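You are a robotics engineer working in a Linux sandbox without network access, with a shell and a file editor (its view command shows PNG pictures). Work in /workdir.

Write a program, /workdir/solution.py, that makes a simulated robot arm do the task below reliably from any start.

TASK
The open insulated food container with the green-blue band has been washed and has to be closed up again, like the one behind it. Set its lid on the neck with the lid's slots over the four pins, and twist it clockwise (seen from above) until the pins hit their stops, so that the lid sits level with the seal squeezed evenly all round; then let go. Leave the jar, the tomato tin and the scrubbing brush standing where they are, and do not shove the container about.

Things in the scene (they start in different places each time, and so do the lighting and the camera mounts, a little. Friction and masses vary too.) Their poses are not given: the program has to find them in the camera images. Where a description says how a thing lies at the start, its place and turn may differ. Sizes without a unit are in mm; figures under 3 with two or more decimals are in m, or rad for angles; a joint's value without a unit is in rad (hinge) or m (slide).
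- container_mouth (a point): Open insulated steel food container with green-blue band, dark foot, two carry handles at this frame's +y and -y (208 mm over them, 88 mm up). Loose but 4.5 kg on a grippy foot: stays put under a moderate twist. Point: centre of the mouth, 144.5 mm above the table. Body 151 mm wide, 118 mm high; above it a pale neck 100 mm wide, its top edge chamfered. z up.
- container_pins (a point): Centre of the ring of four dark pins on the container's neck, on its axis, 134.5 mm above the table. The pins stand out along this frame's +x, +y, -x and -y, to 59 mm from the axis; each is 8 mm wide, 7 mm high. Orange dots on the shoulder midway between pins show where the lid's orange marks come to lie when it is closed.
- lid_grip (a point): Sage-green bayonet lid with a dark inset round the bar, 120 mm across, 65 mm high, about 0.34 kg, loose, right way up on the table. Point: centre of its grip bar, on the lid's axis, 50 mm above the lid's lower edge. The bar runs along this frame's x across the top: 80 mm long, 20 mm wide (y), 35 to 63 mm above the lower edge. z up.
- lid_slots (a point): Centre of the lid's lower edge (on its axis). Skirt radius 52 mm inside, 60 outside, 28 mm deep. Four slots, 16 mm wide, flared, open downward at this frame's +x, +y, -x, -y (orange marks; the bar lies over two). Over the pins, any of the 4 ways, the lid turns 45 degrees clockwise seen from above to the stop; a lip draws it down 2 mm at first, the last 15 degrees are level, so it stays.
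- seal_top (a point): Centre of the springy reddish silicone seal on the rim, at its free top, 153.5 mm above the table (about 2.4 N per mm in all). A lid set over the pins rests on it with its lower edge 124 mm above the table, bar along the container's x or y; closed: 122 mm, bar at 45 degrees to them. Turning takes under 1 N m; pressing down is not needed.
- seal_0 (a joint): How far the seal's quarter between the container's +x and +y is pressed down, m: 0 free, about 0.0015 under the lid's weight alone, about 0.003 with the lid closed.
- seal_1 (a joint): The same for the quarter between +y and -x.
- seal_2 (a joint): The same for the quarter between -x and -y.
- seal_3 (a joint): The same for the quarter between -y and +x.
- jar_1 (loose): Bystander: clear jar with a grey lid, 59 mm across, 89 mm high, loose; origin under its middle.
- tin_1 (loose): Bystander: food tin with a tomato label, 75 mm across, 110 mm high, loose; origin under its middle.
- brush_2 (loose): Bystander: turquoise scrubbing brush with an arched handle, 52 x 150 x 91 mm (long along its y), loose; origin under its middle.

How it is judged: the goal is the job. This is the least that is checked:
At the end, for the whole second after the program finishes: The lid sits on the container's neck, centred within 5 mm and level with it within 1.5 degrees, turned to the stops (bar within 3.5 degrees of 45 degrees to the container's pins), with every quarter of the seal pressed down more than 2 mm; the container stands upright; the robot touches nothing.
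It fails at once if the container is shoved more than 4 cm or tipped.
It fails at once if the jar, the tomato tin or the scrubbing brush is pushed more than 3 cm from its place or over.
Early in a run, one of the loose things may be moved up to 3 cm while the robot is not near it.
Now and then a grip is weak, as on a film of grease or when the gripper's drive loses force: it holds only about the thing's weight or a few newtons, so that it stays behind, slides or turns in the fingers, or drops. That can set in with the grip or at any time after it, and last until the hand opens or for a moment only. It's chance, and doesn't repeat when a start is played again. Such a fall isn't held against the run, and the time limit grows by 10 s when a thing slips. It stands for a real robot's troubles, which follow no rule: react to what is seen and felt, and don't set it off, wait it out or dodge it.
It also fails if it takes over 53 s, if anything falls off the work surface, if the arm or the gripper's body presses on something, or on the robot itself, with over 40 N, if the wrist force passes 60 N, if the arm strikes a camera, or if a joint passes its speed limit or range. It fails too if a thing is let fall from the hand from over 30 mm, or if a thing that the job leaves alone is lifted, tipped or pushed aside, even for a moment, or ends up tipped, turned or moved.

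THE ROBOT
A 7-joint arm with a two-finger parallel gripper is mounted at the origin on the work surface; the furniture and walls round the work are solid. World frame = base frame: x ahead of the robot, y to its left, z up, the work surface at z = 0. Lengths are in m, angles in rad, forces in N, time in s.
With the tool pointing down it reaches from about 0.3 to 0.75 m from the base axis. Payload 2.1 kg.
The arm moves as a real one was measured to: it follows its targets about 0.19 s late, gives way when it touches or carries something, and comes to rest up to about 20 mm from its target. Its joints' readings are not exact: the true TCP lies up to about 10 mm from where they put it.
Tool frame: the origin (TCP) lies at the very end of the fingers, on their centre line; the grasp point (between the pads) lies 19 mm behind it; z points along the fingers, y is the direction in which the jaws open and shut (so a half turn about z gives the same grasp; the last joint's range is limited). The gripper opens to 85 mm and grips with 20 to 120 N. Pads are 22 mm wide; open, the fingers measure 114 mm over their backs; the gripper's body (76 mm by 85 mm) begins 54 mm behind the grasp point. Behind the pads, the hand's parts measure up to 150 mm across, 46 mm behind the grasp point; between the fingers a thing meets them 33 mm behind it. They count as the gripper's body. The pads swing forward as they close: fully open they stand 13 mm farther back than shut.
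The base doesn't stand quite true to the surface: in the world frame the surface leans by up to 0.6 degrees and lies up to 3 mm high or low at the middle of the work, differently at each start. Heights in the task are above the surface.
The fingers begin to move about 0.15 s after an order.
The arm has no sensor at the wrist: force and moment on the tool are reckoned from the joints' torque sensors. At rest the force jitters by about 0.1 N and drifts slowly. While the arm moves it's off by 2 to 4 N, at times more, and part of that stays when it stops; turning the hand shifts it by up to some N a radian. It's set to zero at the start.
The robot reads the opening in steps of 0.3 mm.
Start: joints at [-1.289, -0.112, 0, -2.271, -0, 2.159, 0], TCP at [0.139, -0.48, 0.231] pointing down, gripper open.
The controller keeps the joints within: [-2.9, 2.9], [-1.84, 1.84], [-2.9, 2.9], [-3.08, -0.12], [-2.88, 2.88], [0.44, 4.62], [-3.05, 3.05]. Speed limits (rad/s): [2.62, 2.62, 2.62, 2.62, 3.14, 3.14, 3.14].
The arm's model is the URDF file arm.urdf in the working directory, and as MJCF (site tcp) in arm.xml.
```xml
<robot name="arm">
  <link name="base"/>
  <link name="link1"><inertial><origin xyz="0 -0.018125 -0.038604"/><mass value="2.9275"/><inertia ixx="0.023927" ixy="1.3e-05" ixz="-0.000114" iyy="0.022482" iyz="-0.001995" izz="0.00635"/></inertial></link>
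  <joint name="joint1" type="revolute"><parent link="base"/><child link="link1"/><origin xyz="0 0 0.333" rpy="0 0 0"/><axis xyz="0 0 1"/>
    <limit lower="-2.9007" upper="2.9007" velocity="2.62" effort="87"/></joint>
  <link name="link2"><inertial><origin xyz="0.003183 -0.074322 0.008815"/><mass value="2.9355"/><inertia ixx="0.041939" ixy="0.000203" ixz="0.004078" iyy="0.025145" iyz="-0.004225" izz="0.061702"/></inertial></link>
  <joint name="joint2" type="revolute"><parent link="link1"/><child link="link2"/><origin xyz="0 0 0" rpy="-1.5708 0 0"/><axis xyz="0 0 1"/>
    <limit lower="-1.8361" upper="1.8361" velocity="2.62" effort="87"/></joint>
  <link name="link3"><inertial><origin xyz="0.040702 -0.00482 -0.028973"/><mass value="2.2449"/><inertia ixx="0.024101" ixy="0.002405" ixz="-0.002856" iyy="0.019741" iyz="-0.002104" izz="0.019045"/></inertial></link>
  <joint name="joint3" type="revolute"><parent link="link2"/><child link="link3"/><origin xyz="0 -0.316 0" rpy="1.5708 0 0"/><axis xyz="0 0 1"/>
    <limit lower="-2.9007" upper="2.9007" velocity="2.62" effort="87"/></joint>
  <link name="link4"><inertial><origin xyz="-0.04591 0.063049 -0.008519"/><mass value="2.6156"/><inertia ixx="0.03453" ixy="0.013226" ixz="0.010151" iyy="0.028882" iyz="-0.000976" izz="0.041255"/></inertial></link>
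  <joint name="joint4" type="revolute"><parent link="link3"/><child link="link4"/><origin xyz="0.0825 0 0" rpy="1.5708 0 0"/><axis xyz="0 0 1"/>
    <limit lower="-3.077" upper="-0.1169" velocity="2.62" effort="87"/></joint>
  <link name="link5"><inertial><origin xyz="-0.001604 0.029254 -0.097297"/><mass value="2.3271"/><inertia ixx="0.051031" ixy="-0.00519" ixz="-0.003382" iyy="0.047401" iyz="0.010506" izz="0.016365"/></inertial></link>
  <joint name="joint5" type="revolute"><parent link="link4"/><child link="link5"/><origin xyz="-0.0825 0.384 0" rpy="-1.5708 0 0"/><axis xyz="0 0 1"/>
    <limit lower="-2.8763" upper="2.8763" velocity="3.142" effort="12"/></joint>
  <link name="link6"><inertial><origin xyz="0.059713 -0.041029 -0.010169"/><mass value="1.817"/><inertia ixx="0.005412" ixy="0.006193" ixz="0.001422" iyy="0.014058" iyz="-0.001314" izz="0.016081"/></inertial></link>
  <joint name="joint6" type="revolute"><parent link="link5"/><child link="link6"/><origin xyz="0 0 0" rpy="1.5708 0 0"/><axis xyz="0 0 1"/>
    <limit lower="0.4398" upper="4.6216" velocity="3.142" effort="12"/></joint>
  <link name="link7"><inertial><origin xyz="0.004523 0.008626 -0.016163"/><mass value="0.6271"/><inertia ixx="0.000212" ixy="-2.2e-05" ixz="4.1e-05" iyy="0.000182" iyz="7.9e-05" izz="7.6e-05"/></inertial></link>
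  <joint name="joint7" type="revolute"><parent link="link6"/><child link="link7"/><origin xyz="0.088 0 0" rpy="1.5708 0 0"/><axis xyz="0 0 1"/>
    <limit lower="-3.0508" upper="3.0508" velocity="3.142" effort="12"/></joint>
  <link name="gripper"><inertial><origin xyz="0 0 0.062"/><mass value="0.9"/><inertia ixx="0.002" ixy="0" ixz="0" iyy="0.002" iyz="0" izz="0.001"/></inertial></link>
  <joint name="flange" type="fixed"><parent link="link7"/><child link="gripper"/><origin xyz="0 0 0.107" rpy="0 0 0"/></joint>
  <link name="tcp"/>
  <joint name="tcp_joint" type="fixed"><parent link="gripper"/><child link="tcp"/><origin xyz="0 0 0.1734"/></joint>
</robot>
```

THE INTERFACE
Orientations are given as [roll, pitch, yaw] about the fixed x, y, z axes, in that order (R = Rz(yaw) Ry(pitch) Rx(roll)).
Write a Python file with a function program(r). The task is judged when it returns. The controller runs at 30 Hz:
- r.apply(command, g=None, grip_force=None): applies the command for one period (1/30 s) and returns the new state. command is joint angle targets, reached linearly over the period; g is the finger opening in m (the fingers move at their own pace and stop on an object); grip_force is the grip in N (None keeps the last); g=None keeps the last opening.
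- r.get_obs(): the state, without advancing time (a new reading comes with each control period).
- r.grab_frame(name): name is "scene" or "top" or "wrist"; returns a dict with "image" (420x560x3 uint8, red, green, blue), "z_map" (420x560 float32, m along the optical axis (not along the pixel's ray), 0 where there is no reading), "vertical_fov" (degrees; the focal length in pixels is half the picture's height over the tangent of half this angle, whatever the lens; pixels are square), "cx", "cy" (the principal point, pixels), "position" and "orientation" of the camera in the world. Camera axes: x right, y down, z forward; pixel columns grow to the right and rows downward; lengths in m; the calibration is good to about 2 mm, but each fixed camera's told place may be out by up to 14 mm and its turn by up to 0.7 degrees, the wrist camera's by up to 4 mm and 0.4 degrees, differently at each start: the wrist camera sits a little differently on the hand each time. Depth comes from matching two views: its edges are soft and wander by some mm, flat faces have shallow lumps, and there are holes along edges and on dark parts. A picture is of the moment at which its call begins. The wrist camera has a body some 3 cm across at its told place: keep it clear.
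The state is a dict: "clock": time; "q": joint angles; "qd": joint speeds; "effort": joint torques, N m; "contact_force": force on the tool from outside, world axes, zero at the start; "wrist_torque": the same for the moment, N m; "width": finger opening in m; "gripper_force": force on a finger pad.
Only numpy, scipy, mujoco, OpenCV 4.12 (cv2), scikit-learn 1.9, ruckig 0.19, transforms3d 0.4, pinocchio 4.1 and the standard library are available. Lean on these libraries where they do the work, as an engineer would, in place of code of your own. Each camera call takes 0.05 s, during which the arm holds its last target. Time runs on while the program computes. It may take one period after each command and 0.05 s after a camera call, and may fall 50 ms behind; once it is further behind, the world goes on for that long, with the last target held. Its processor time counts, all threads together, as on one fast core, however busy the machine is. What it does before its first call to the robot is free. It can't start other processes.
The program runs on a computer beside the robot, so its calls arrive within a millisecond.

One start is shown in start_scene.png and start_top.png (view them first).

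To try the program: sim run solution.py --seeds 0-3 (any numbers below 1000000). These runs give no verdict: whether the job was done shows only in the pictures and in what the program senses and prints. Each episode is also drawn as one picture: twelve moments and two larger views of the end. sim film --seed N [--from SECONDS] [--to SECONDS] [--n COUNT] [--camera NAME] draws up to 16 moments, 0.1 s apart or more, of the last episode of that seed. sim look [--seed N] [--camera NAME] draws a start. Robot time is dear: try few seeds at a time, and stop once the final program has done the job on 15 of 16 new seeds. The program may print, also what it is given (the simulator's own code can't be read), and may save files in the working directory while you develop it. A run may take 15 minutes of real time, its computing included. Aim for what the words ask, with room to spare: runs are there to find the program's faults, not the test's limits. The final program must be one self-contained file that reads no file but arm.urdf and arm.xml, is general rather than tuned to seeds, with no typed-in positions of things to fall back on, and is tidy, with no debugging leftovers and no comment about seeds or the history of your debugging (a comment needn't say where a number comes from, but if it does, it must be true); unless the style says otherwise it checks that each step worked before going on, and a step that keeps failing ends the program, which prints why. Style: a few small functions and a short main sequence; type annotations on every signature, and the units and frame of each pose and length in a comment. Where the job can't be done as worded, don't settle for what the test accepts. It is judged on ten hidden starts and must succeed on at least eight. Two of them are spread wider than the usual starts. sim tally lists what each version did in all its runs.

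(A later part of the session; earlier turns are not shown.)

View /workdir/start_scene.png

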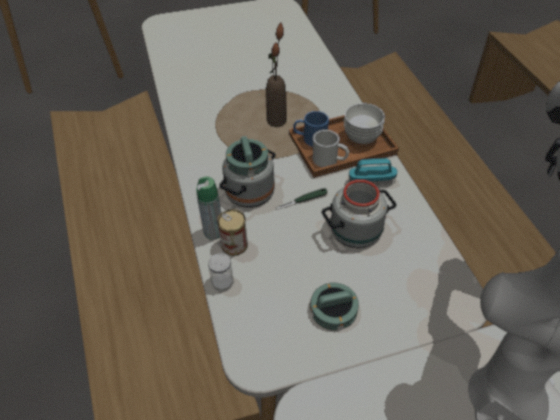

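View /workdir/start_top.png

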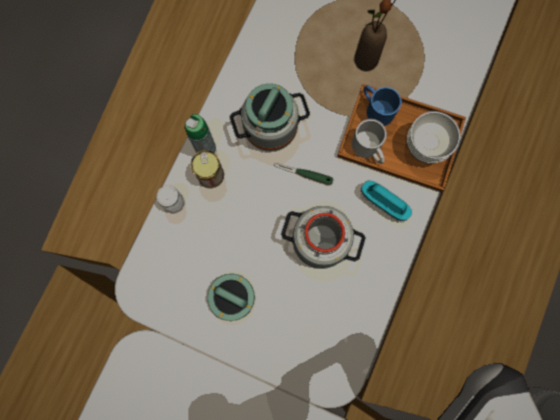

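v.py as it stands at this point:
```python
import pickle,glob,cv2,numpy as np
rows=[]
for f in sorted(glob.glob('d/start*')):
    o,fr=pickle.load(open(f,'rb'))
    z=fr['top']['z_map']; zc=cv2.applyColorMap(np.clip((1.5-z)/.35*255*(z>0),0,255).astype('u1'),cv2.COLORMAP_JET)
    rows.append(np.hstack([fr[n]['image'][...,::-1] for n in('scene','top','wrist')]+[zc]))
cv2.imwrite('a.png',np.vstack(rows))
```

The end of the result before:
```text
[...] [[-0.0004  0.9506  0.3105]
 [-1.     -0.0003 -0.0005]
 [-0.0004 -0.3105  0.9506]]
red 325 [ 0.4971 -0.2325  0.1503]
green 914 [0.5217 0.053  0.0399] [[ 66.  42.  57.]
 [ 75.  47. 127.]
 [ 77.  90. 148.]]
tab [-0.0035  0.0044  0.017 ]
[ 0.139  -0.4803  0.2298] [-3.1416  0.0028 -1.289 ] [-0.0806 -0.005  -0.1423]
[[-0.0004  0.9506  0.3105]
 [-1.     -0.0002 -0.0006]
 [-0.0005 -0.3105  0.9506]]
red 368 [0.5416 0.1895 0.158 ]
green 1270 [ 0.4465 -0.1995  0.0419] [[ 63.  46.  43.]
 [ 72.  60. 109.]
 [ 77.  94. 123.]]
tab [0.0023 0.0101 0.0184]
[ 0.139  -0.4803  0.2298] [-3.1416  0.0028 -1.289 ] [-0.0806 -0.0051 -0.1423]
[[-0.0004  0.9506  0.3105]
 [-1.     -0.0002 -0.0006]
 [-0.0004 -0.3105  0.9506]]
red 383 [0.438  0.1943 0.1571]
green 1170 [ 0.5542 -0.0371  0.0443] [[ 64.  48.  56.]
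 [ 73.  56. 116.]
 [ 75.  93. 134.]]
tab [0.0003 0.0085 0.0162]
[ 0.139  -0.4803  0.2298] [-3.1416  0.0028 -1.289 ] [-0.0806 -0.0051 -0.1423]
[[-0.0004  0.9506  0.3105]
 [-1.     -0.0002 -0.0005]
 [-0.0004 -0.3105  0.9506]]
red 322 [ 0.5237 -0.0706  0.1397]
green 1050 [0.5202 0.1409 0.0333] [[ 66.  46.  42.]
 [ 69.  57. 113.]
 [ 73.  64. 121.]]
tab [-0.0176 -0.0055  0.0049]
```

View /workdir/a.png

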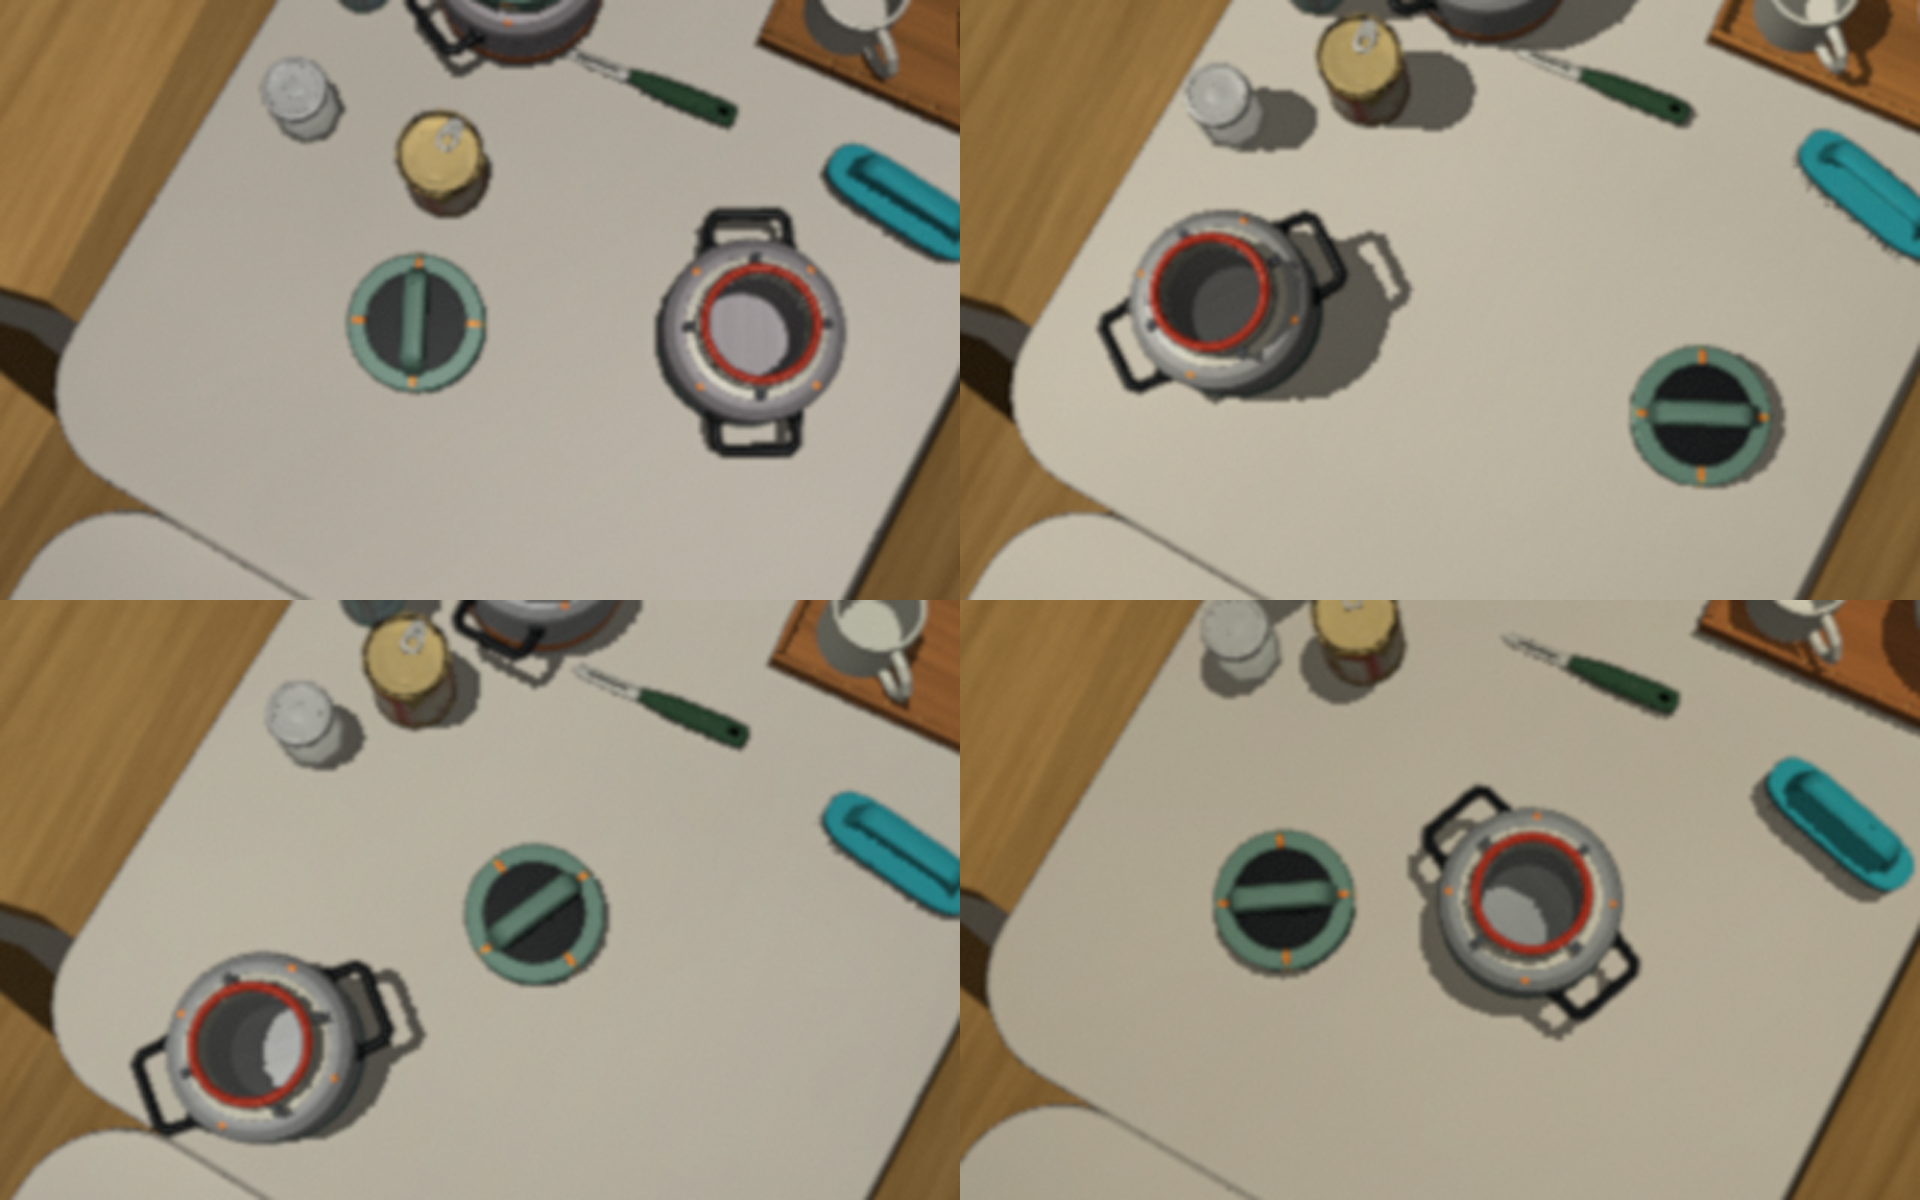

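```bash
cd /workdir; cat > probe2.py <<'E'
import numpy as np, pickle, time, mujoco, cv2
from scipy.spatial.transform import Rotation as Ro
np.set_printoptions(precision=4,suppress=True)
m=mujoco.MjModel.from_xml_path('arm.xml');d=mujoco.MjData(m)
def fk(q):
    d.qpos[:]=q;mujoco.mj_kinematics(m,d);return d.site_xpos[0].copy(),d.site_xmat[0].reshape(3,3).copy()
def ik(x,q):
    R=Ro.from_euler('xyz',[np.pi,0,x[3]]).as_matrix();q=q.copy();J=np.zeros((6,7));idx=[0,1,3,4,5,6]
    for _ in range(20):
        p,Rc=fk(q);e=np.r_[x[:3]-p,Ro.from_matrix(R@Rc.T).as_rotvec()]
        if abs(e).max()<1e-5:break
        mujoco.mj_comPos(m,d);mujoco.mj_jacSite(m,d,J[:3],J[3:],0)
        q[idx]+=np.linalg.solve(J[:,idx],e)
    return q
def cloud(f):
    z=f['z_map'];h,w=z.shape;F=h/2/np.tan(np.radians(f['vertical_fov'])/2)
    v,u=np.mgrid[:h,:w]
    return np.dstack([(u-f['cx'])/F*z,(v-f['cy'])/F*z,z])@Ro.from_euler('xyz',f['orientation']).as_matrix().T+f['position']
def program(r):
    log=[];frames=[];S={}
    o=r.get_obs();S['q']=o['q'].copy();S['q'][[2,4]]=0;p,R=fk(o['q']);S['x']=np.r_[p,np.arctan2(R[1,0],R[0,0])]
    def step(x,**k):
        S['x']=x;S['q']=ik(x,S['q']);o=r.apply(S['q'],**k);log.append((x.copy(),S['q'].copy(),o));return o
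    def move(x,T,w=0.6,**k):
        a=S['x'].copy();n=int(T*30);x=np.array(x,float)
        for i in range(1,n+1):
            s=i/n;step(a+(x-a)*(10*s**3-15*s**4+6*s**5),**k)
        for i in range(int(w*30)):step(x,**k)
        o=r.get_obs();p,R=fk(o['q']);print('err',p-x[:3],'dq',o['q']-S['q'],'F',o['contact_force'])
    def snap(t):
        frames.append((t,r.get_obs(),r.grab_frame('wrist')))
    f=r.grab_frame('top');P=cloud(f);hsv=cv2.cvtColor(f['image'],cv2.COLOR_RGB2HSV)
    red=((hsv[...,0]<8)|(hsv[...,0]>172))&(hsv[...,1]>120)&(P[...,2]>.12)&(P[...,2]<.18)
    c=np.median(P[red],0)
    g=(hsv[...,0]>55)&(hsv[...,0]<88)&(hsv[...,1]>40)&(P[...,2]>.02)&(P[...,2]<.08)&(f['z_map']>0)
    l=np.median(P[g],0)
    near=g&(np.linalg.norm(P[...,:2]-l[:2],axis=2)<.04);pts=P[near][:,:2];v=np.linalg.eigh(np.cov(pts.T))[1][:,1];ly=np.arctan(v[1]/v[0])
    az=np.arctan2(c[1],c[0])
    move([c[0],c[1],.30,az],2.5);snap('c30')
    move([c[0],c[1],.24,az],.8);snap('c24')
    move([c[0],c[1],.20,az],.8);snap('c20')
    move([c[0],c[1],.20,az+.8],1);snap('c20r')
    move([c[0],c[1],.24,az],.8)
    move([l[0],l[1],.24,ly],1.5);snap('l24')
    move([l[0],l[1],.15,ly],1,g=.06);snap('l15')
    move([l[0],l[1],.10,ly],1);snap('l10')
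    for k in range(3):
        for i in range(12): move(S['x']+np.eye(4)[k]*.001,1/30,0.1) if False else [step(S['x']+np.eye(4)[k]*.001/4) for _ in range(4)]
        for i in range(12): [step(S['x']-np.eye(4)[k]*.001/4) for _ in range(4)]
    pickle.dump((log,frames),open(f"d/p2_{c[0]:.3f}.pk","wb"))
E
sim run probe2.py --seeds 0-1
cat > v.py <<'E'
import pickle,glob,cv2,numpy as np
rows=[]
for f in sorted(glob.glob('d/p2*')):
    log,fr=pickle.load(open(f,'rb'))
    ims=[x[2]['image'][...,::-1] for x in fr]
    z=fr[1][2]['z_map'];ims.append(cv2.applyColorMap(np.clip((z-.15)/.3*255*(z>0),0,255).astype('u1'),cv2.COLORMAP_JET))
    rows+=[np.hstack(ims[:4]),np.hstack(ims[4:])]
cv2.imwrite('a.png',np.vstack(rows))
E
python v.py; python -c "import matplotlib"
```

View /workdir/a.png

```text
seed 0: ran (25.5 s)
  peaks (forces smoothed over 0.04 s; joint_speed as a share of its limit): {'wrist_N': 1.35, 'joint_speed': 0.65}
  printed:
    err [-0.0032 -0.0011 -0.0051] dq [-0.0149 -0.0066  0.0164 -0.0199  0.      0.0128  0.0175] F [-6.606  -4.9476 -1.1491]
    err [-0.0021 -0.0005 -0.0026] dq [-0.0148  0.0114  0.0164  0.0097  0.     -0.0182  0.0174] F [-6.6525 -4.8426 -0.6701]
    err [-0.0025 -0.0006 -0.0014] dq [-0.0147  0.0075  0.0164  0.0089  0.     -0.0198  0.0174] F [-7.2049 -4.9408 -0.2992]
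    err [-0.0024 -0.0007 -0.0014] dq [-0.0135  0.0075  0.0148  0.0089  0.     -0.0198  0.0177] F [-4.403  -8.8729 -0.7815]
    err [ 0.0037  0.0009 -0.0068] dq [-0.013   0.0095  0.0122 -0.0118  0.      0.0346 -0.0206] F [-7.891  -5.4479 -1.1132]
    err [-0.0004 -0.0015 -0.0054] dq [ 0.0031 -0.0074 -0.0058 -0.0279  0.      0.0372 -0.0215] F [-3.1908  0.3506 -1.7119]
    err [-0.0019 -0.0015 -0.0042] dq [ 0.0031  0.0141 -0.0058  0.0121  0.     -0.0179 -0.0211] F [-1.2185  0.9538 -0.3394]
    err [-0.0024 -0.0016 -0.0026] dq [ 0.0031  0.009  -0.0058  0.0103  0.     -0.0198 -0.021 ] F [-2.884   0.1781  0.5102]
seed 1: ran (25.5 s)
  peaks (forces smoothed over 0.04 s; joint_speed as a share of its limit): {'wrist_N': 0.99, 'joint_speed': 0.71}
  printed:
    err [ 0.0002  0.0006 -0.0055] dq [-0.0081 -0.0103  0.0093 -0.0301  0.      0.0377  0.0176] F [ 0.5548  5.1734 -0.4209]
    err [-0.0015  0.0008 -0.0032] dq [-0.0081  0.0132  0.0093  0.0116  0.     -0.0182  0.0175] F [ 1.1159  4.5111 -0.3028]
    err [-0.0019  0.0009 -0.002 ] dq [-0.0081  0.0095  0.0093  0.0106  0.     -0.0197  0.0175] F [0.4818 4.3527 0.6954]
    err [-0.0019  0.0009 -0.002 ] dq [-0.0081  0.0095  0.0093  0.0107  0.     -0.0197  0.0177] F [-0.5674  6.644   0.8953]
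    err [ 0.004  -0.0005 -0.007 ] dq [-0.0081  0.0093  0.0081 -0.0112  0.      0.0342 -0.02  ] F [ 1.7162  4.3143 -0.0993]
    err [-0.002  -0.     -0.0053] dq [-0.0069 -0.0101  0.0078 -0.0301  0.      0.0338 -0.0193] F [-0.0034 -0.0235 -0.5179]
    err [-0.0029 -0.0002 -0.0045] dq [-0.0069  0.014   0.0076  0.0116  0.     -0.0213 -0.0188] F [-1.1523  1.2645  2.2016]
    err [-0.0035 -0.0003 -0.0029] dq [-0.0069  0.0089  0.0075  0.0099  0.     -0.0233 -0.0188] F [-0.5808  0.7425  0.4052]
seed 0 drawn, picture: /workdir/pics/film_6_0.png
seed 1 drawn, picture: /workdir/pics/film_6_1.png
2 run
Traceback (most recent call last):
  File "<string>", line 1, in <module>
    import matplotlib
ModuleNotFoundError: No module named 'matplotlib'
```

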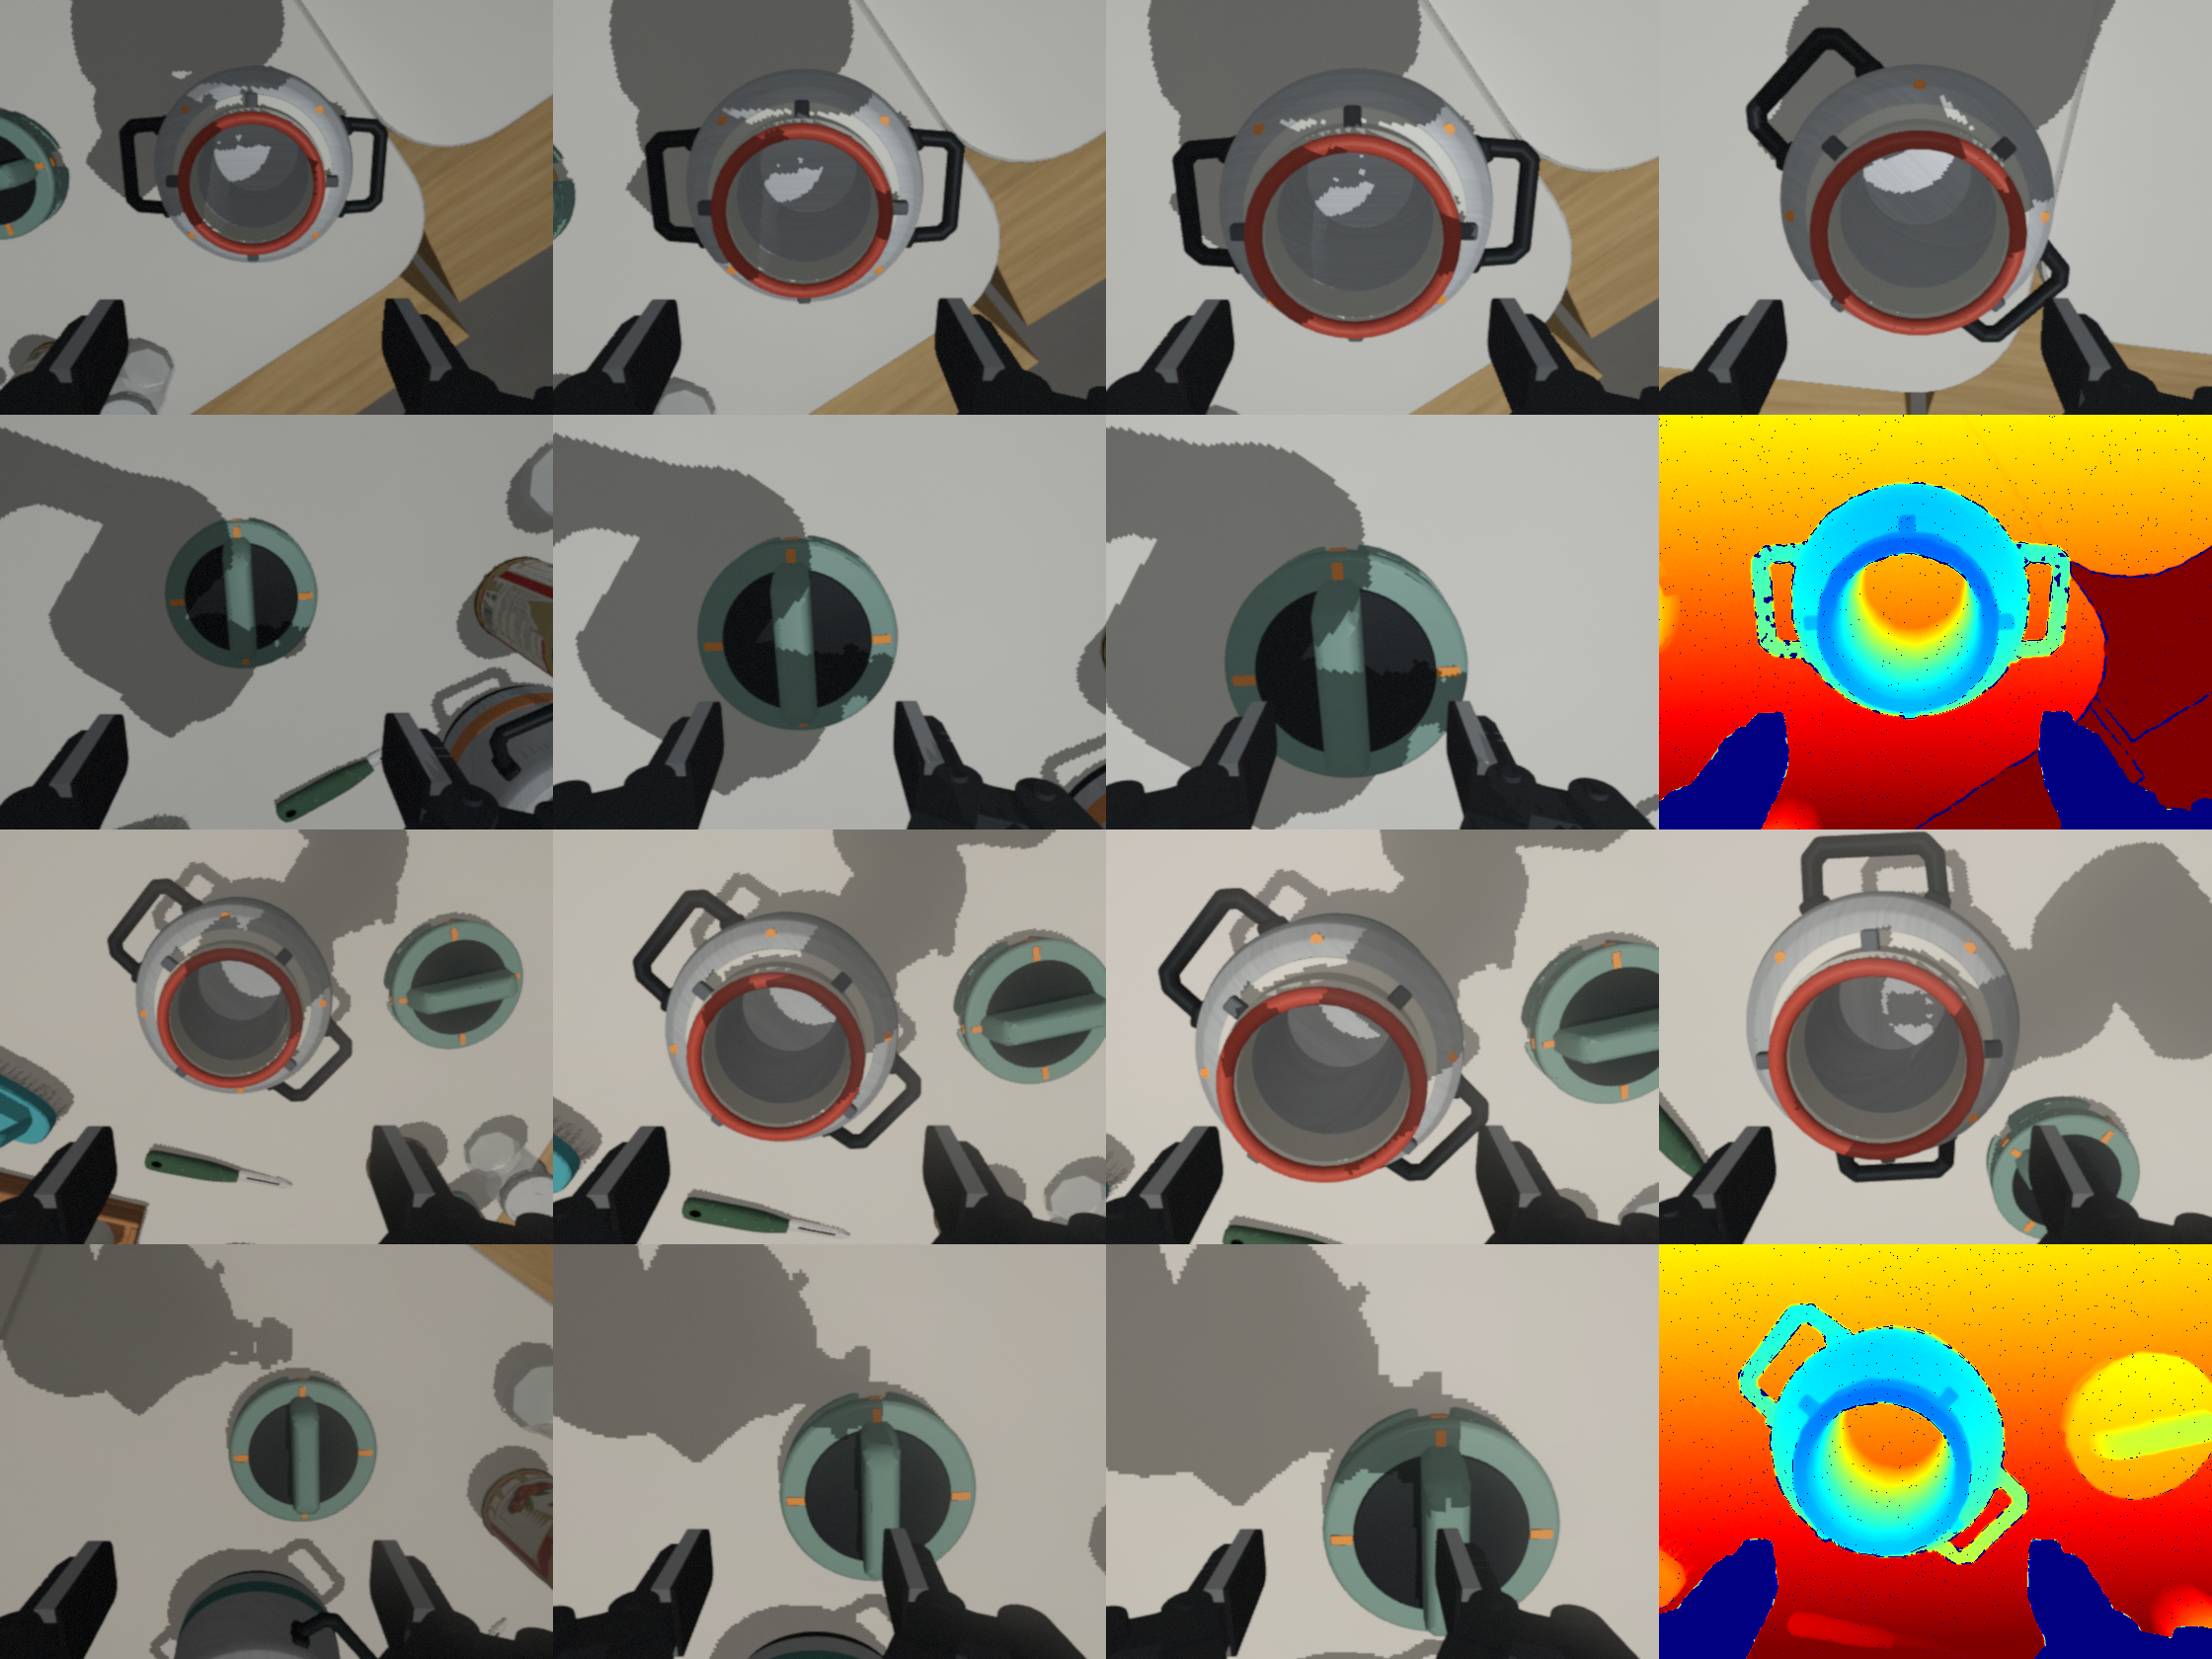

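```bash
cd /workdir; cat > t2.py <<'E'
import pickle,glob,cv2,numpy as np
from probe2 import *
def circ(p):
    A=np.c_[2*p,np.ones(len(p))];s=np.linalg.lstsq(A,(p**2).sum(1),rcond=None)[0];return s[:2],np.sqrt(s[2]+s[:2]@s[:2])
for fn in sorted(glob.glob('d/p2*')):
    log,fr=pickle.load(open(fn,'rb'))
    for t,o,f in fr:
        P=cloud(f);hsv=cv2.cvtColor(f['image'],cv2.COLOR_RGB2HSV);ok=f['z_map']>0
        T=P[ok&(abs(P[...,2])<.015)];A=np.c_[T[:,:2]-fk(o['q'])[0][:2],np.ones(len(T))];pl=np.linalg.lstsq(A,T[:,2],rcond=None)[0]
        for _ in range(3):
            k=abs(A@pl-T[:,2])<.003;pl=np.linalg.lstsq(A[k],T[k,2],rcond=None)[0]
        print(t,'table',pl,np.std((A@pl-T[:,2])[k]).round(4))
        if t[0]=='c':
            red=((hsv[...,0]<7)|(hsv[...,0]>172))&(hsv[...,1]>110)&(P[...,2]>.13)&(P[...,2]<.18)&ok
            c,r=circ(P[red][:,:2]);print('  ring',c,r,np.percentile(P[red][:,2],[10,50,90]),np.percentile(np.linalg.norm(P[red][:,:2]-c,axis=1),[2,98]),np.percentile(hsv[red],[5,50,95],axis=0).ravel())
        else:
            g=(hsv[...,0]>55)&(hsv[...,0]<92)&(hsv[...,1]>35)&(P[...,2]>.02)&(P[...,2]<.08)&ok
            c=np.median(P[g][:,:2],0); print('  lid',np.percentile(P[g][:,2],[10,30,50,90,99]),np.percentile(hsv[g],[5,50,95],axis=0).ravel())
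        og=(hsv[...,0]>=8)&(hsv[...,0]<22)&(hsv[...,1]>100)&ok&(np.linalg.norm(P[...,:2]-c,axis=2)<.08)&(P[...,2]>.015)
        n,lab=cv2.connectedComponents(og.astype('u1'));pts=[]
        for i in range(1,n):
            k=lab==i
            if k.sum()>8:
                p=P[k].mean(0);pts.append(p);print('    ',k.sum(),p,'r',np.linalg.norm(p[:2]-c).round(4),'a',np.degrees(np.arctan2(*(p[:2]-c)[::-1])).round(1),np.median(hsv[k],0))
E
python t2.py
cat > t3.py <<'E'
import pickle,glob,numpy as np
from probe2 import *
log,fr=pickle.load(open(sorted(glob.glob('d/p2*'))[0],'rb'))
for i in list(range(0,130,4))+list(range(len(log)-290,len(log),8)):
    x,q,o=log[i];p,R=fk(o['q']);xd=log[max(i-5,0)][0]
    Rd=Ro.from_euler('xyz',[np.pi,0,xd[3]]).as_matrix()
    print(i,round(o['clock'],2),x[:3],((p-xd[:3])*1e3).round(1),np.degrees(Ro.from_matrix(R@Rd.T).as_rotvec()).round(2),o['contact_force'].round(1),o['wrist_torque'].round(2))
E
python t3.py
```

```text
c30 table [ 0.0134 -0.0029  0.0093] 0.0009
  ring [0.4321 0.1846] 0.04405983789193804 [0.1589 0.1616 0.163 ] [0.0405 0.0479] [  2. 135.  67.   3. 172. 119.   4. 188. 147.]
     47 [0.4083 0.1235 0.1255] r 0.0655 a -111.3 [ 14. 174.  92.]
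     45 [0.3721 0.2096 0.1241] r 0.065 a 157.4 [ 15. 148. 184.]
     36 [0.4945 0.1597 0.1266] r 0.0672 a -21.7 [ 14.  160.  167.5]
     32 [0.4583 0.246  0.1252] r 0.0668 a 66.9 [ 15. 156. 175.]
     9 [0.421  0.2422 0.284 ] r 0.0587 a 100.8 [ 18. 111.  75.]
     15 [0.4135 0.2481 0.3024] r 0.0662 a 106.3 [ 18. 110.  70.]
     14 [0.4292 0.2406 0.2982] r 0.0561 a 92.9 [ 18. 114.  70.]
     64 [0.4338 0.2423 0.31  ] r 0.0577 a 88.2 [ 18.  114.5  73.5]
c24 table [ 0.0133 -0.0026  0.0092] 0.0008
  ring [0.4316 0.1855] 0.044015559317522907 [0.1588 0.1615 0.1628] [0.0404 0.0487] [  2. 140.  75.   3. 172. 103.   4. 185. 161.]
     74 [0.408  0.1245 0.1253] r 0.0654 a -111.2 [ 14.  175.5 104. ]
     70 [0.3716 0.2103 0.1245] r 0.065 a 157.5 [ 16. 151. 202.]
     49 [0.4578 0.2469 0.1251] r 0.0668 a 66.9 [ 15. 159. 190.]
     61 [0.4917 0.161  0.1303] r 0.0649 a -22.2 [ 14. 168. 181.]
     11 [0.4347 0.2448 0.2348] r 0.0594 a 87.0 [ 18. 110. 100.]
     14 [0.4384 0.246  0.2449] r 0.0609 a 83.6 [ 18.  111.   87.5]
     32 [0.4374 0.245  0.2548] r 0.0598 a 84.4 [ 18. 110.  88.]
c20 table [ 0.0132 -0.0024  0.0091] 0.0008
  ring [0.4311 0.1861] 0.043888561208380236 [0.1591 0.1615 0.1627] [0.0403 0.0483] [  2. 143.  83.   3. 170. 108.   4. 181. 173.]
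     98 [0.4076 0.1251 0.1253] r 0.0653 a -111.1 [ 14.  179.5 115. ]
     95 [0.3712 0.2109 0.1245] r 0.0648 a 157.4 [ 16. 149. 216.]
     63 [0.4549 0.2458 0.1302] r 0.0643 a 68.2 [ 15. 169. 201.]
     15 [0.4888 0.1613 0.1356] r 0.0628 a -23.2 [ 12. 171. 135.]
     29 [0.4318 0.2395 0.221 ] r 0.0535 a 89.2 [ 18. 107. 100.]
c20r table [0.0153 0.0014 0.0092] 0.0008
  ring [0.4307 0.1859] 0.043974429157766046 [0.1591 0.1614 0.1627] [0.0404 0.0487] [  2. 142.  85.   3. 169.  92.   4. 180. 175.]
     107 [0.4068 0.1255 0.1247] r 0.065 a -111.6 [ 14. 176. 120.]
     82 [0.4927 0.1619 0.1262] r 0.0665 a -21.2 [ 14.  176.5 115. ]
     74 [0.3703 0.2115 0.1242] r 0.0656 a 157.1 [ 16. 158. 211.]
     11 [0.3946 0.2246 0.1922] r 0.053 a 133.1 [ 17. 109. 105.]
     60 [0.3993 0.2275 0.2191] r 0.0521 a 127.1 [ 18.  109.   93.5]
     9 [0.4881 0.1964 0.2165] r 0.0583 a 10.3 [ 18. 110.  74.]
     17 [0.4877 0.196  0.2271] r 0.0579 a 10.1 [ 18. 107.  78.]
l24 table [ 0.0038 -0.0084  0.0086] 0.0008
  lid [0.0263 0.0429 0.0439 0.073  0.0747] [ 69.  48.  26.  81.  59.  60.  86.  88. 125.]
     74 [ 0.5178 -0.0132  0.0439] r 0.0542 a 127.1 [ 15. 165. 176.]
     97 [ 0.5883 -0.0243  0.0443] r 0.0496 a 40.3 [ 15. 173. 171.]
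     103 [ 0.5092 -0.0841  0.0446] r 0.0497 a -146.1 [ 14. 180.  89.]
     34 [ 0.5802 -0.0951  0.0475] r 0.0488 a -52.6 [ 14. 169.  85.]
l15 table [ 0.0038 -0.0079  0.0084] 0.0007
  lid [0.0423 0.0433 0.044  0.073  0.0743] [ 79.  47.  21.  82.  57.  70.  86.  66. 143.]
     35 [ 0.5126 -0.0056  0.0302] r 0.0483 a 128.0 [ 14. 136. 103.]
     129 [ 0.5181 -0.0116  0.0437] r 0.0402 a 127.2 [ 14. 181. 111.]
     156 [ 0.5887 -0.0226  0.0442] r 0.0509 a 24.5 [ 15. 173. 196.]
     163 [ 0.5098 -0.0825  0.0442] r 0.0507 a -130.0 [ 14. 183. 109.]
     21 [ 0.5819 -0.0955  0.0459] r 0.0651 a -52.7 [ 15. 147.  92.]
l10 table [ 0.0038 -0.0076  0.0084] 0.0007
  lid [0.0423 0.0432 0.0439 0.073  0.0742] [ 80.  46.  23.  82.  56.  78.  85.  63. 153.]
     55 [ 0.513  -0.0048  0.03  ] r 0.045 a 131.5 [ 14. 154. 115.]
     195 [ 0.5182 -0.0107  0.0438] r 0.0372 a 131.5 [ 14. 180. 122.]
     231 [ 0.589  -0.0217  0.044 ] r 0.0491 a 20.1 [ 15. 172. 199.]
     233 [ 0.5098 -0.0818  0.0441] r 0.0544 a -127.4 [ 14. 182. 120.]
c30 table [ 0.     -0.0123  0.0056] 0.0009
  ring [ 0.5219 -0.0897] 0.04418509227232481 [0.1557 0.1583 0.1596] [0.0407 0.0487] [  2. 125.  86.   3. 158. 121.   4. 177. 162.]
     49 [ 0.4566 -0.0845  0.122 ] r 0.0655 a 175.4 [ 13. 149. 154.]
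     45 [ 0.5286 -0.0247  0.1212] r 0.0654 a 84.1 [ 13. 149. 186.]
     43 [ 0.5167 -0.1566  0.1223] r 0.0671 a -94.4 [ 14. 152. 194.]
     38 [ 0.5853 -0.0958  0.1282] r 0.0638 a -5.5 [ 13.5 170.5 186.5]
c24 table [ 0.0003 -0.0119  0.0055] 0.0008
  ring [ 0.5218 -0.0889] 0.04412092946214439 [0.1558 0.1582 0.1595] [0.0406 0.049 ] [  3. 131.  92.   3. 161. 111.   4. 179. 176.]
     73 [ 0.4566 -0.0837  0.1218] r 0.0654 a 175.4 [ 15. 152. 207.]
     57 [ 0.5287 -0.0239  0.121 ] r 0.0654 a 83.9 [ 12. 143. 133.]
     59 [ 0.5166 -0.1557  0.1226] r 0.067 a -94.5 [ 15. 162. 209.]
c20 table [ 0.0002 -0.0116  0.0055] 0.0008
  ring [ 0.5217 -0.0882] 0.04403369409932404 [0.1557 0.1582 0.1594] [0.0404 0.0488] [  3. 137.  97.   4. 164. 117.   4. 179. 189.]
     106 [ 0.4568 -0.083   0.122 ] r 0.0652 a 175.4 [ 15. 148. 223.]
     67 [ 0.5283 -0.0232  0.1214] r 0.0653 a 84.2 [ 12. 141. 144.]
     77 [ 0.5166 -0.1548  0.1229] r 0.0668 a -94.4 [ 15. 161. 222.]
c20r table [ 0.0009 -0.0099  0.0055] 0.0008
  ring [ 0.524  -0.0878] 0.043962009450445524 [0.1557 0.1582 0.1594] [0.0403 0.0486] [  3. 137.  99.   4. 162. 151.   4. 178. 188.]
     102 [ 0.4591 -0.0818  0.1218] r 0.0652 a 174.8 [ 14.  148.5 219. ]
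     96 [ 0.519  -0.1537  0.1226] r 0.0661 a -94.4 [ 15. 157. 226.]
     66 [ 0.531  -0.0217  0.1208] r 0.0664 a 83.9 [ 13. 161. 141.]
l24 table [ 0.0007 -0.0089  0.0055] 0.0008
  lid [0.0393 0.0405 0.0413 0.0702 0.0717] [ 71.  38.  37.  74.  44. 113.  86. 120. 122.]
     13 [0.5535 0.1712 0.0263] r 0.0583 a 88.1 [ 13. 120. 100.]
     66 [0.553  0.1633 0.041 ] r 0.0503 a 88.4 [ 14.  157.5 169. ]
     88 [0.6058 0.1153 0.0413] r 0.0543 a 2.4 [ 14.  157.  168.5]
     90 [0.5068 0.1086 0.0414] r 0.045 a -174.4 [ 14. 167. 173.]
     29 [0.5593 0.0605 0.046 ] r 0.053 a -81.7 [ 14. 131. 148.]
l15 table [ 0.0005 -0.0084  0.0056] 0.0007
  lid [0.0395 0.0405 0.0412 0.0702 0.0717] [ 71.  37.  46.  74.  45. 129.  79.  53. 139.]
     39 [0.5523 0.173  0.031 ] r 0.0415 a 86.3 [ 12. 128. 111.]
     109 [0.5526 0.1648 0.0411] r 0.0334 a 84.9 [ 13. 153. 119.]
     147 [0.6057 0.1166 0.0415] r 0.058 a -15.0 [ 14. 158. 195.]
     160 [0.5065 0.11   0.0415] r 0.0483 a -153.5 [ 15. 172. 193.]
l10 table [ 0.0004 -0.008   0.0056] 0.0007
  lid [0.0396 0.0404 0.041  0.0689 0.0715] [ 72.  37.  64.  75.  44. 139.  77.  52. 153.]
     64 [0.552  0.1737 0.0308] r 0.033 a 82.9 [ 13. 133. 120.]
     168 [0.5524 0.1655 0.0411] r 0.0249 a 79.5 [ 13. 158. 134.]
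     208 [0.6057 0.1175 0.0414] r 0.0624 a -22.1 [ 14.  156.  213.5]
     213 [0.5063 0.1105 0.0413] r 0.0515 a -143.8 [ 15. 172. 217.]
0 0.08 [ 0.139  -0.4802  0.2298] [-0. -0. -0.] [ 0.15  0.04 -0.  ] [-0.1 -0.3  0.1] [-0.01 -0.01  0.  ]
4 0.22 [ 0.1398 -0.4785  0.23  ] [-0.  -0.  -0.1] [ 0.16  0.05 -0.  ] [-0.3 -0.2 -0. ] [-0.05  0.05 -0.01]
8 0.35 [ 0.1433 -0.4706  0.2309] [-0.4 -0.8 -0.4] [ 0.18  0.05 -0.14] [-0.6 -1.1  0.2] [-0.2   0.1  -0.06]
12 0.48 [ 0.1508 -0.4537  0.2326] [-1.6 -4.9 -2.4] [ 0.35  0.11 -0.72] [-0.7 -0.2 -1.4] [0.02 0.16 0.03]
16 0.62 [ 0.1631 -0.4261  0.2355] [ -1.3 -11.   -6.5] [ 0.72  0.23 -1.13] [-1.6 -1.2 -0.6] [-0.13  0.26 -0.  ]
20 0.75 [ 0.1802 -0.3876  0.2395] [  0.7 -17.3  -9.3] [ 0.91  0.34 -1.43] [-1.8 -0.8 -0.7] [-0.06  0.29  0.04]
24 0.88 [ 0.2018 -0.339   0.2446] [  4.1 -23.   -9.7] [ 0.77  0.35 -1.72] [-2.8 -2.2 -0.7] [-0.29  0.44 -0.02]
28 1.02 [ 0.2271 -0.2819  0.2505] [  7.6 -24.8  -8.2] [ 0.86  0.57 -2.01] [-2.8 -1.4 -0.6] [-0.13  0.46  0.04]
32 1.15 [ 0.2552 -0.2186  0.2571] [ 10.6 -23.4  -5.4] [ 0.85  0.92 -2.25] [-2.9 -1.7 -0.8] [-0.24  0.52  0.03]
36 1.28 [ 0.2848 -0.152   0.264 ] [ 11.5 -20.3  -2.6] [ 0.44  1.16 -1.56] [-4.5 -0.9 -0.5] [-0.1   0.83  0.14]
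40 1.42 [ 0.3145 -0.085   0.271 ] [  9.9 -17.1  -0.5] [-0.32  0.84 -1.14] [-5. -1. -1.] [-0.16  0.93  0.16]
44 1.55 [ 0.3431 -0.0207  0.2777] [  6.7 -13.4   0.8] [-0.94 -0.22 -1.09] [-5.  -0.8 -1.1] [-0.16  0.97  0.17]
48 1.68 [0.3692 0.0382 0.2839] [-1.7 -9.3 -0.8] [-0.95 -1.07 -0.98] [-6.2 -2.  -0.7] [-0.38  1.14  0.2 ]
52 1.82 [0.3918 0.0891 0.2892] [-13.3  -7.7  -0.4] [-0.7  -1.39 -0.78] [-6.2 -2.  -1.5] [-0.41  1.15  0.22]
56 1.95 [0.4101 0.1302 0.2935] [-19.6  -8.6   2.3] [-0.42 -1.46 -0.76] [-6.6 -2.1 -1.3] [-0.46  1.24  0.29]
60 2.08 [0.4236 0.1606 0.2966] [-20.   -8.6   2.9] [-0.23 -1.23 -1.49] [-7.  -3.4 -0.7] [-0.64  1.27  0.32]
64 2.22 [0.4322 0.1801 0.2987] [-17.6  -6.9   0.6] [-0.24 -0.69 -1.83] [-8.  -4.6 -1.5] [-0.91  1.48  0.41]
68 2.35 [0.4366 0.19   0.2997] [-13.5  -4.6  -2.9] [-0.31 -0.26 -1.71] [-6.6 -5.2 -1.5] [-1.01  1.24  0.36]
72 2.48 [0.4379 0.1929 0.3   ] [-9.3 -2.4 -5.5] [-0.35 -0.02 -1.45] [-6.7 -5.1 -2.1] [-1.    1.24  0.37]
76 2.62 [0.438 0.193 0.3  ] [-5.9 -0.8 -6.3] [-0.33  0.05 -1.19] [-6.7 -4.3 -0.6] [-0.77  1.22  0.37]
80 2.75 [0.438 0.193 0.3  ] [-4.1 -0.5 -5.9] [-0.28  0.   -1.01] [-7.9 -5.4 -1. ] [-0.96  1.4   0.42]
84 2.88 [0.438 0.193 0.3  ] [-3.4 -1.  -5.2] [-0.23 -0.06 -0.96] [-7.5 -5.4 -0.8] [-0.93  1.34  0.39]
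88 3.02 [0.438 0.193 0.3  ] [-3.2 -1.1 -5.1] [-0.22 -0.07 -0.95] [-7.1 -5.  -0.7] [-0.85  1.26  0.37]
92 3.15 [0.438 0.193 0.3  ] [-3.2 -1.1 -5.1] [-0.22 -0.07 -0.94] [-6.6 -4.9 -1.1] [-0.88  1.2   0.36]
96 3.33 [0.438  0.193  0.2979] [-3.2 -1.1 -5.1] [-0.22 -0.07 -0.94] [-6.7 -4.9 -0.8] [-0.86  1.21  0.36]
100 3.47 [0.438  0.193  0.2874] [-3.2 -1.1 -4.2] [-0.22 -0.06 -0.94] [-7.3 -4.4 -0.3] [-0.77  1.3   0.38]
104 3.6 [0.438 0.193 0.27 ] [-3.4 -1.2  1.4] [-0.32  0.18 -0.94] [-7.8 -5.6 -0.6] [-1.    1.36  0.4 ]
108 3.73 [0.438  0.193  0.2526] [-2.4 -0.7  6.7] [-0.35  0.27 -0.94] [-6.8 -3.9 -0.4] [-0.7   1.24  0.36]
112 3.87 [0.438  0.193  0.2421] [-1.8 -0.4  6.3] [-0.39  0.41 -0.93] [-7.6 -4.3 -1. ] [-0.74  1.36  0.4 ]
116 4.0 [0.438 0.193 0.24 ] [-2.1 -0.6  2.1] [-0.52  0.73 -0.93] [-7.6 -3.7 -0.8] [-0.61  1.33  0.38]
120 4.13 [0.438 0.193 0.24 ] [-2.4 -0.7 -2.1] [-0.63  0.99 -0.93] [-6.3 -5.7 -0.5] [-0.92  1.14  0.36]
124 4.27 [0.438 0.193 0.24 ] [-2.2 -0.6 -2.7] [-0.63  1.   -0.93] [-6.2 -4.7 -0.4] [-0.79  1.11  0.35]
128 4.4 [0.438 0.193 0.24 ] [-2.1 -0.5 -2.6] [-0.62  0.98 -0.92] [-7.  -4.8 -0.9] [-0.85  1.22  0.38]
424 14.52 [ 0.554  -0.0367  0.1   ] [-2.4 -1.6 -2.6] [0.   1.06 1.06] [-2.9  0.2  0.4] [0.06 0.42 0.06]
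432 14.83 [ 0.5557 -0.0367  0.1   ] [-2.9 -1.6 -2.6] [0.   1.06 1.06] [-2.8  0.   0.3] [0.04 0.41 0.04]
440 15.1 [ 0.5577 -0.0367  0.1   ] [-4.8 -1.6 -2.5] [-0.    1.03  1.05] [-2.7  0.2  0.4] [0.04 0.45 0.05]
448 15.37 [ 0.5597 -0.0367  0.1   ] [-6.6 -1.6 -2.5] [-0.    1.    1.05] [-3.  -0.2  0.1] [-0.03  0.46  0.03]
456 15.63 [ 0.5617 -0.0367  0.1   ] [-8.  -1.6 -2.1] [-0.01  0.93  1.04] [-1.5  0.  -0.6] [0.01 0.27 0.03]
464 15.9 [ 0.5637 -0.0367  0.1   ] [-8.3 -1.7 -1. ] [-0.02  0.76  1.04] [-3.2  1.2 -0.7] [0.23 0.57 0.11]
472 16.17 [ 0.5657 -0.0367  0.1   ] [-8.2 -1.9 -1. ] [-0.03  0.66  1.03] [-2.8  0.9 -1. ] [0.16 0.51 0.09]
480 16.43 [ 0.5642 -0.0367  0.1   ] [-7.6 -2.  -1.4] [-0.04  0.62  1.03] [-3.6  0.2 -0.2] [0.09 0.61 0.07]
488 16.7 [ 0.5622 -0.0367  0.1   ] [-5.6 -2.  -1.5] [-0.04  0.63  1.03] [-3.   0.8 -0.6] [0.15 0.53 0.09]
496 16.97 [ 0.5602 -0.0367  0.1   ] [-3.6 -2.  -1.5] [-0.04  0.63  1.03] [-3.   0.6 -0.8] [0.12 0.51 0.08]
504 17.23 [ 0.5582 -0.0367  0.1   ] [-1.6 -2.  -1.5] [-0.04  0.63  1.03] [-3.   0.5 -0.5] [0.12 0.51 0.08]
512 17.5 [ 0.5562 -0.0367  0.1   ] [ 0.4 -2.  -1.5] [-0.04  0.64  1.03] [-3.   0.  -0.9] [0.02 0.52 0.05]
520 17.77 [ 0.5542 -0.0367  0.1   ] [ 1.2 -1.9 -2.4] [-0.03  0.76  1.03] [-3.6  1.2 -1. ] [0.22 0.64 0.11]
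528 18.03 [ 0.554  -0.0349  0.1   ] [ 1.3 -2.3 -3.4] [-0.01  0.91  1.03] [-1.1  0.4  0.7] [0.1  0.16 0.04]
536 18.3 [ 0.554  -0.0329  0.1   ] [ 1.2 -3.9 -3.6] [-0.    0.93  0.98] [-0.8 -0.3 -0.1] [-0.01  0.15  0.01]
544 18.57 [ 0.554  -0.0309  0.1   ] [ 1.3 -4.1 -3.6] [0.03 0.93 0.96] [-1.6 -0.1  0.6] [-0.    0.23  0.02]
552 18.83 [ 0.554  -0.0289  0.1   ] [ 1.3 -4.1 -3.7] [0.03 0.94 0.96] [-2.6  0.3 -0.8] [0.03 0.44 0.05]
560 19.1 [ 0.554  -0.0269  0.1   ] [ 1.4 -4.1 -3.7] [0.02 0.95 0.96] [-1.3 -0.3 -0.4] [-0.04  0.22  0.02]
568 19.37 [ 0.554  -0.0249  0.1   ] [ 1.4 -4.1 -3.8] [0.02 0.96 0.96] [-3.5 -0.8 -1.8] [-0.14  0.63  0.02]
576 19.63 [ 0.554  -0.0264  0.1   ] [ 1.4 -3.6 -3.8] [0.02 0.97 0.97] [-1.1  1.1 -0. ] [0.19 0.18 0.07]
584 19.9 [ 0.554  -0.0284  0.1   ] [ 1.4 -1.6 -3.8] [0.02 0.97 0.97] [-1.5  0.9  0.1] [0.16 0.21 0.06]
592 20.17 [ 0.554  -0.0304  0.1   ] [ 1.4  0.4 -3.8] [0.02 0.97 0.97] [-1.6  1.2  0.2] [0.22 0.22 0.07]
600 20.43 [ 0.554  -0.0324  0.1   ] [ 1.4  1.5 -3.8] [0.02 0.97 0.88] [-0.8 -0.3 -0.7] [-0.02  0.16  0.  ]
608 20.7 [ 0.554  -0.0344  0.1   ] [ 1.3  1.4 -3.8] [0.02 0.97 0.67] [-1.4  0.9 -1. ] [0.15 0.26 0.06]
616 20.97 [ 0.554  -0.0364  0.1   ] [ 1.2  1.6 -3.8] [0.02 0.97 0.48] [-2.5  0.9 -0.7] [0.17 0.44 0.08]
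624 21.23 [ 0.554  -0.0367  0.1018] [ 1.1  1.6 -4.3] [0.03 0.97 0.32] [-2.3  0.9  0.5] [0.17 0.38 0.08]
632 21.5 [ 0.554  -0.0367  0.1038] [ 1.   1.5 -6.3] [0.03 0.97 0.31] [-2.6  1.5  0.2] [0.3  0.4  0.11]
640 21.77 [ 0.554  -0.0367  0.1058] [ 1.2  1.5 -8.1] [0.02 0.94 0.31] [-1.8  2.1  0. ] [0.36 0.31 0.11]
648 22.03 [ 0.554  -0.0367  0.1078] [ 1.9  1.4 -8.3] [0.01 0.76 0.31] [-2.8  1.3 -0.2] [0.24 0.48 0.1 ]
656 22.3 [ 0.554  -0.0367  0.1098] [ 2.7  1.4 -8.3] [-0.    0.55  0.31] [-2.2  0.9 -1. ] [0.14 0.39 0.08]
664 22.57 [ 0.554  -0.0367  0.1118] [ 3.5  1.3 -8.5] [-0.01  0.37  0.31] [-1.7 -0.1 -1.1] [0.01 0.35 0.03]
672 22.83 [ 0.554  -0.0367  0.1103] [ 4.1  1.3 -8.1] [-0.02  0.23  0.31] [-1.7  1.3 -1.1] [0.2  0.35 0.08]
680 23.1 [ 0.554  -0.0367  0.1083] [ 4.1  1.3 -6.2] [-0.02  0.23  0.31] [-1.8  0.5 -1.1] [0.08 0.34 0.05]
688 23.37 [ 0.554  -0.0367  0.1063] [ 4.   1.3 -4.2] [-0.02  0.24  0.31] [-2.   0.8 -0.8] [0.13 0.4  0.07]
696 23.63 [ 0.554  -0.0367  0.1043] [ 2.9  1.4 -3. ] [-0.01  0.35  0.31] [-2.3 -0.7 -0.9] [-0.11  0.43  0.02]
704 23.9 [ 0.554  -0.0367  0.1023] [ 1.7  1.5 -2. ] [-0.    0.49  0.31] [-2.1  0.2 -1.3] [0.01 0.41 0.04]
712 24.17 [ 0.554  -0.0367  0.1003] [ 0.6  1.5 -0.9] [0.   0.62 0.31] [-1.3  0.2 -0.9] [0.03 0.23 0.02]
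```

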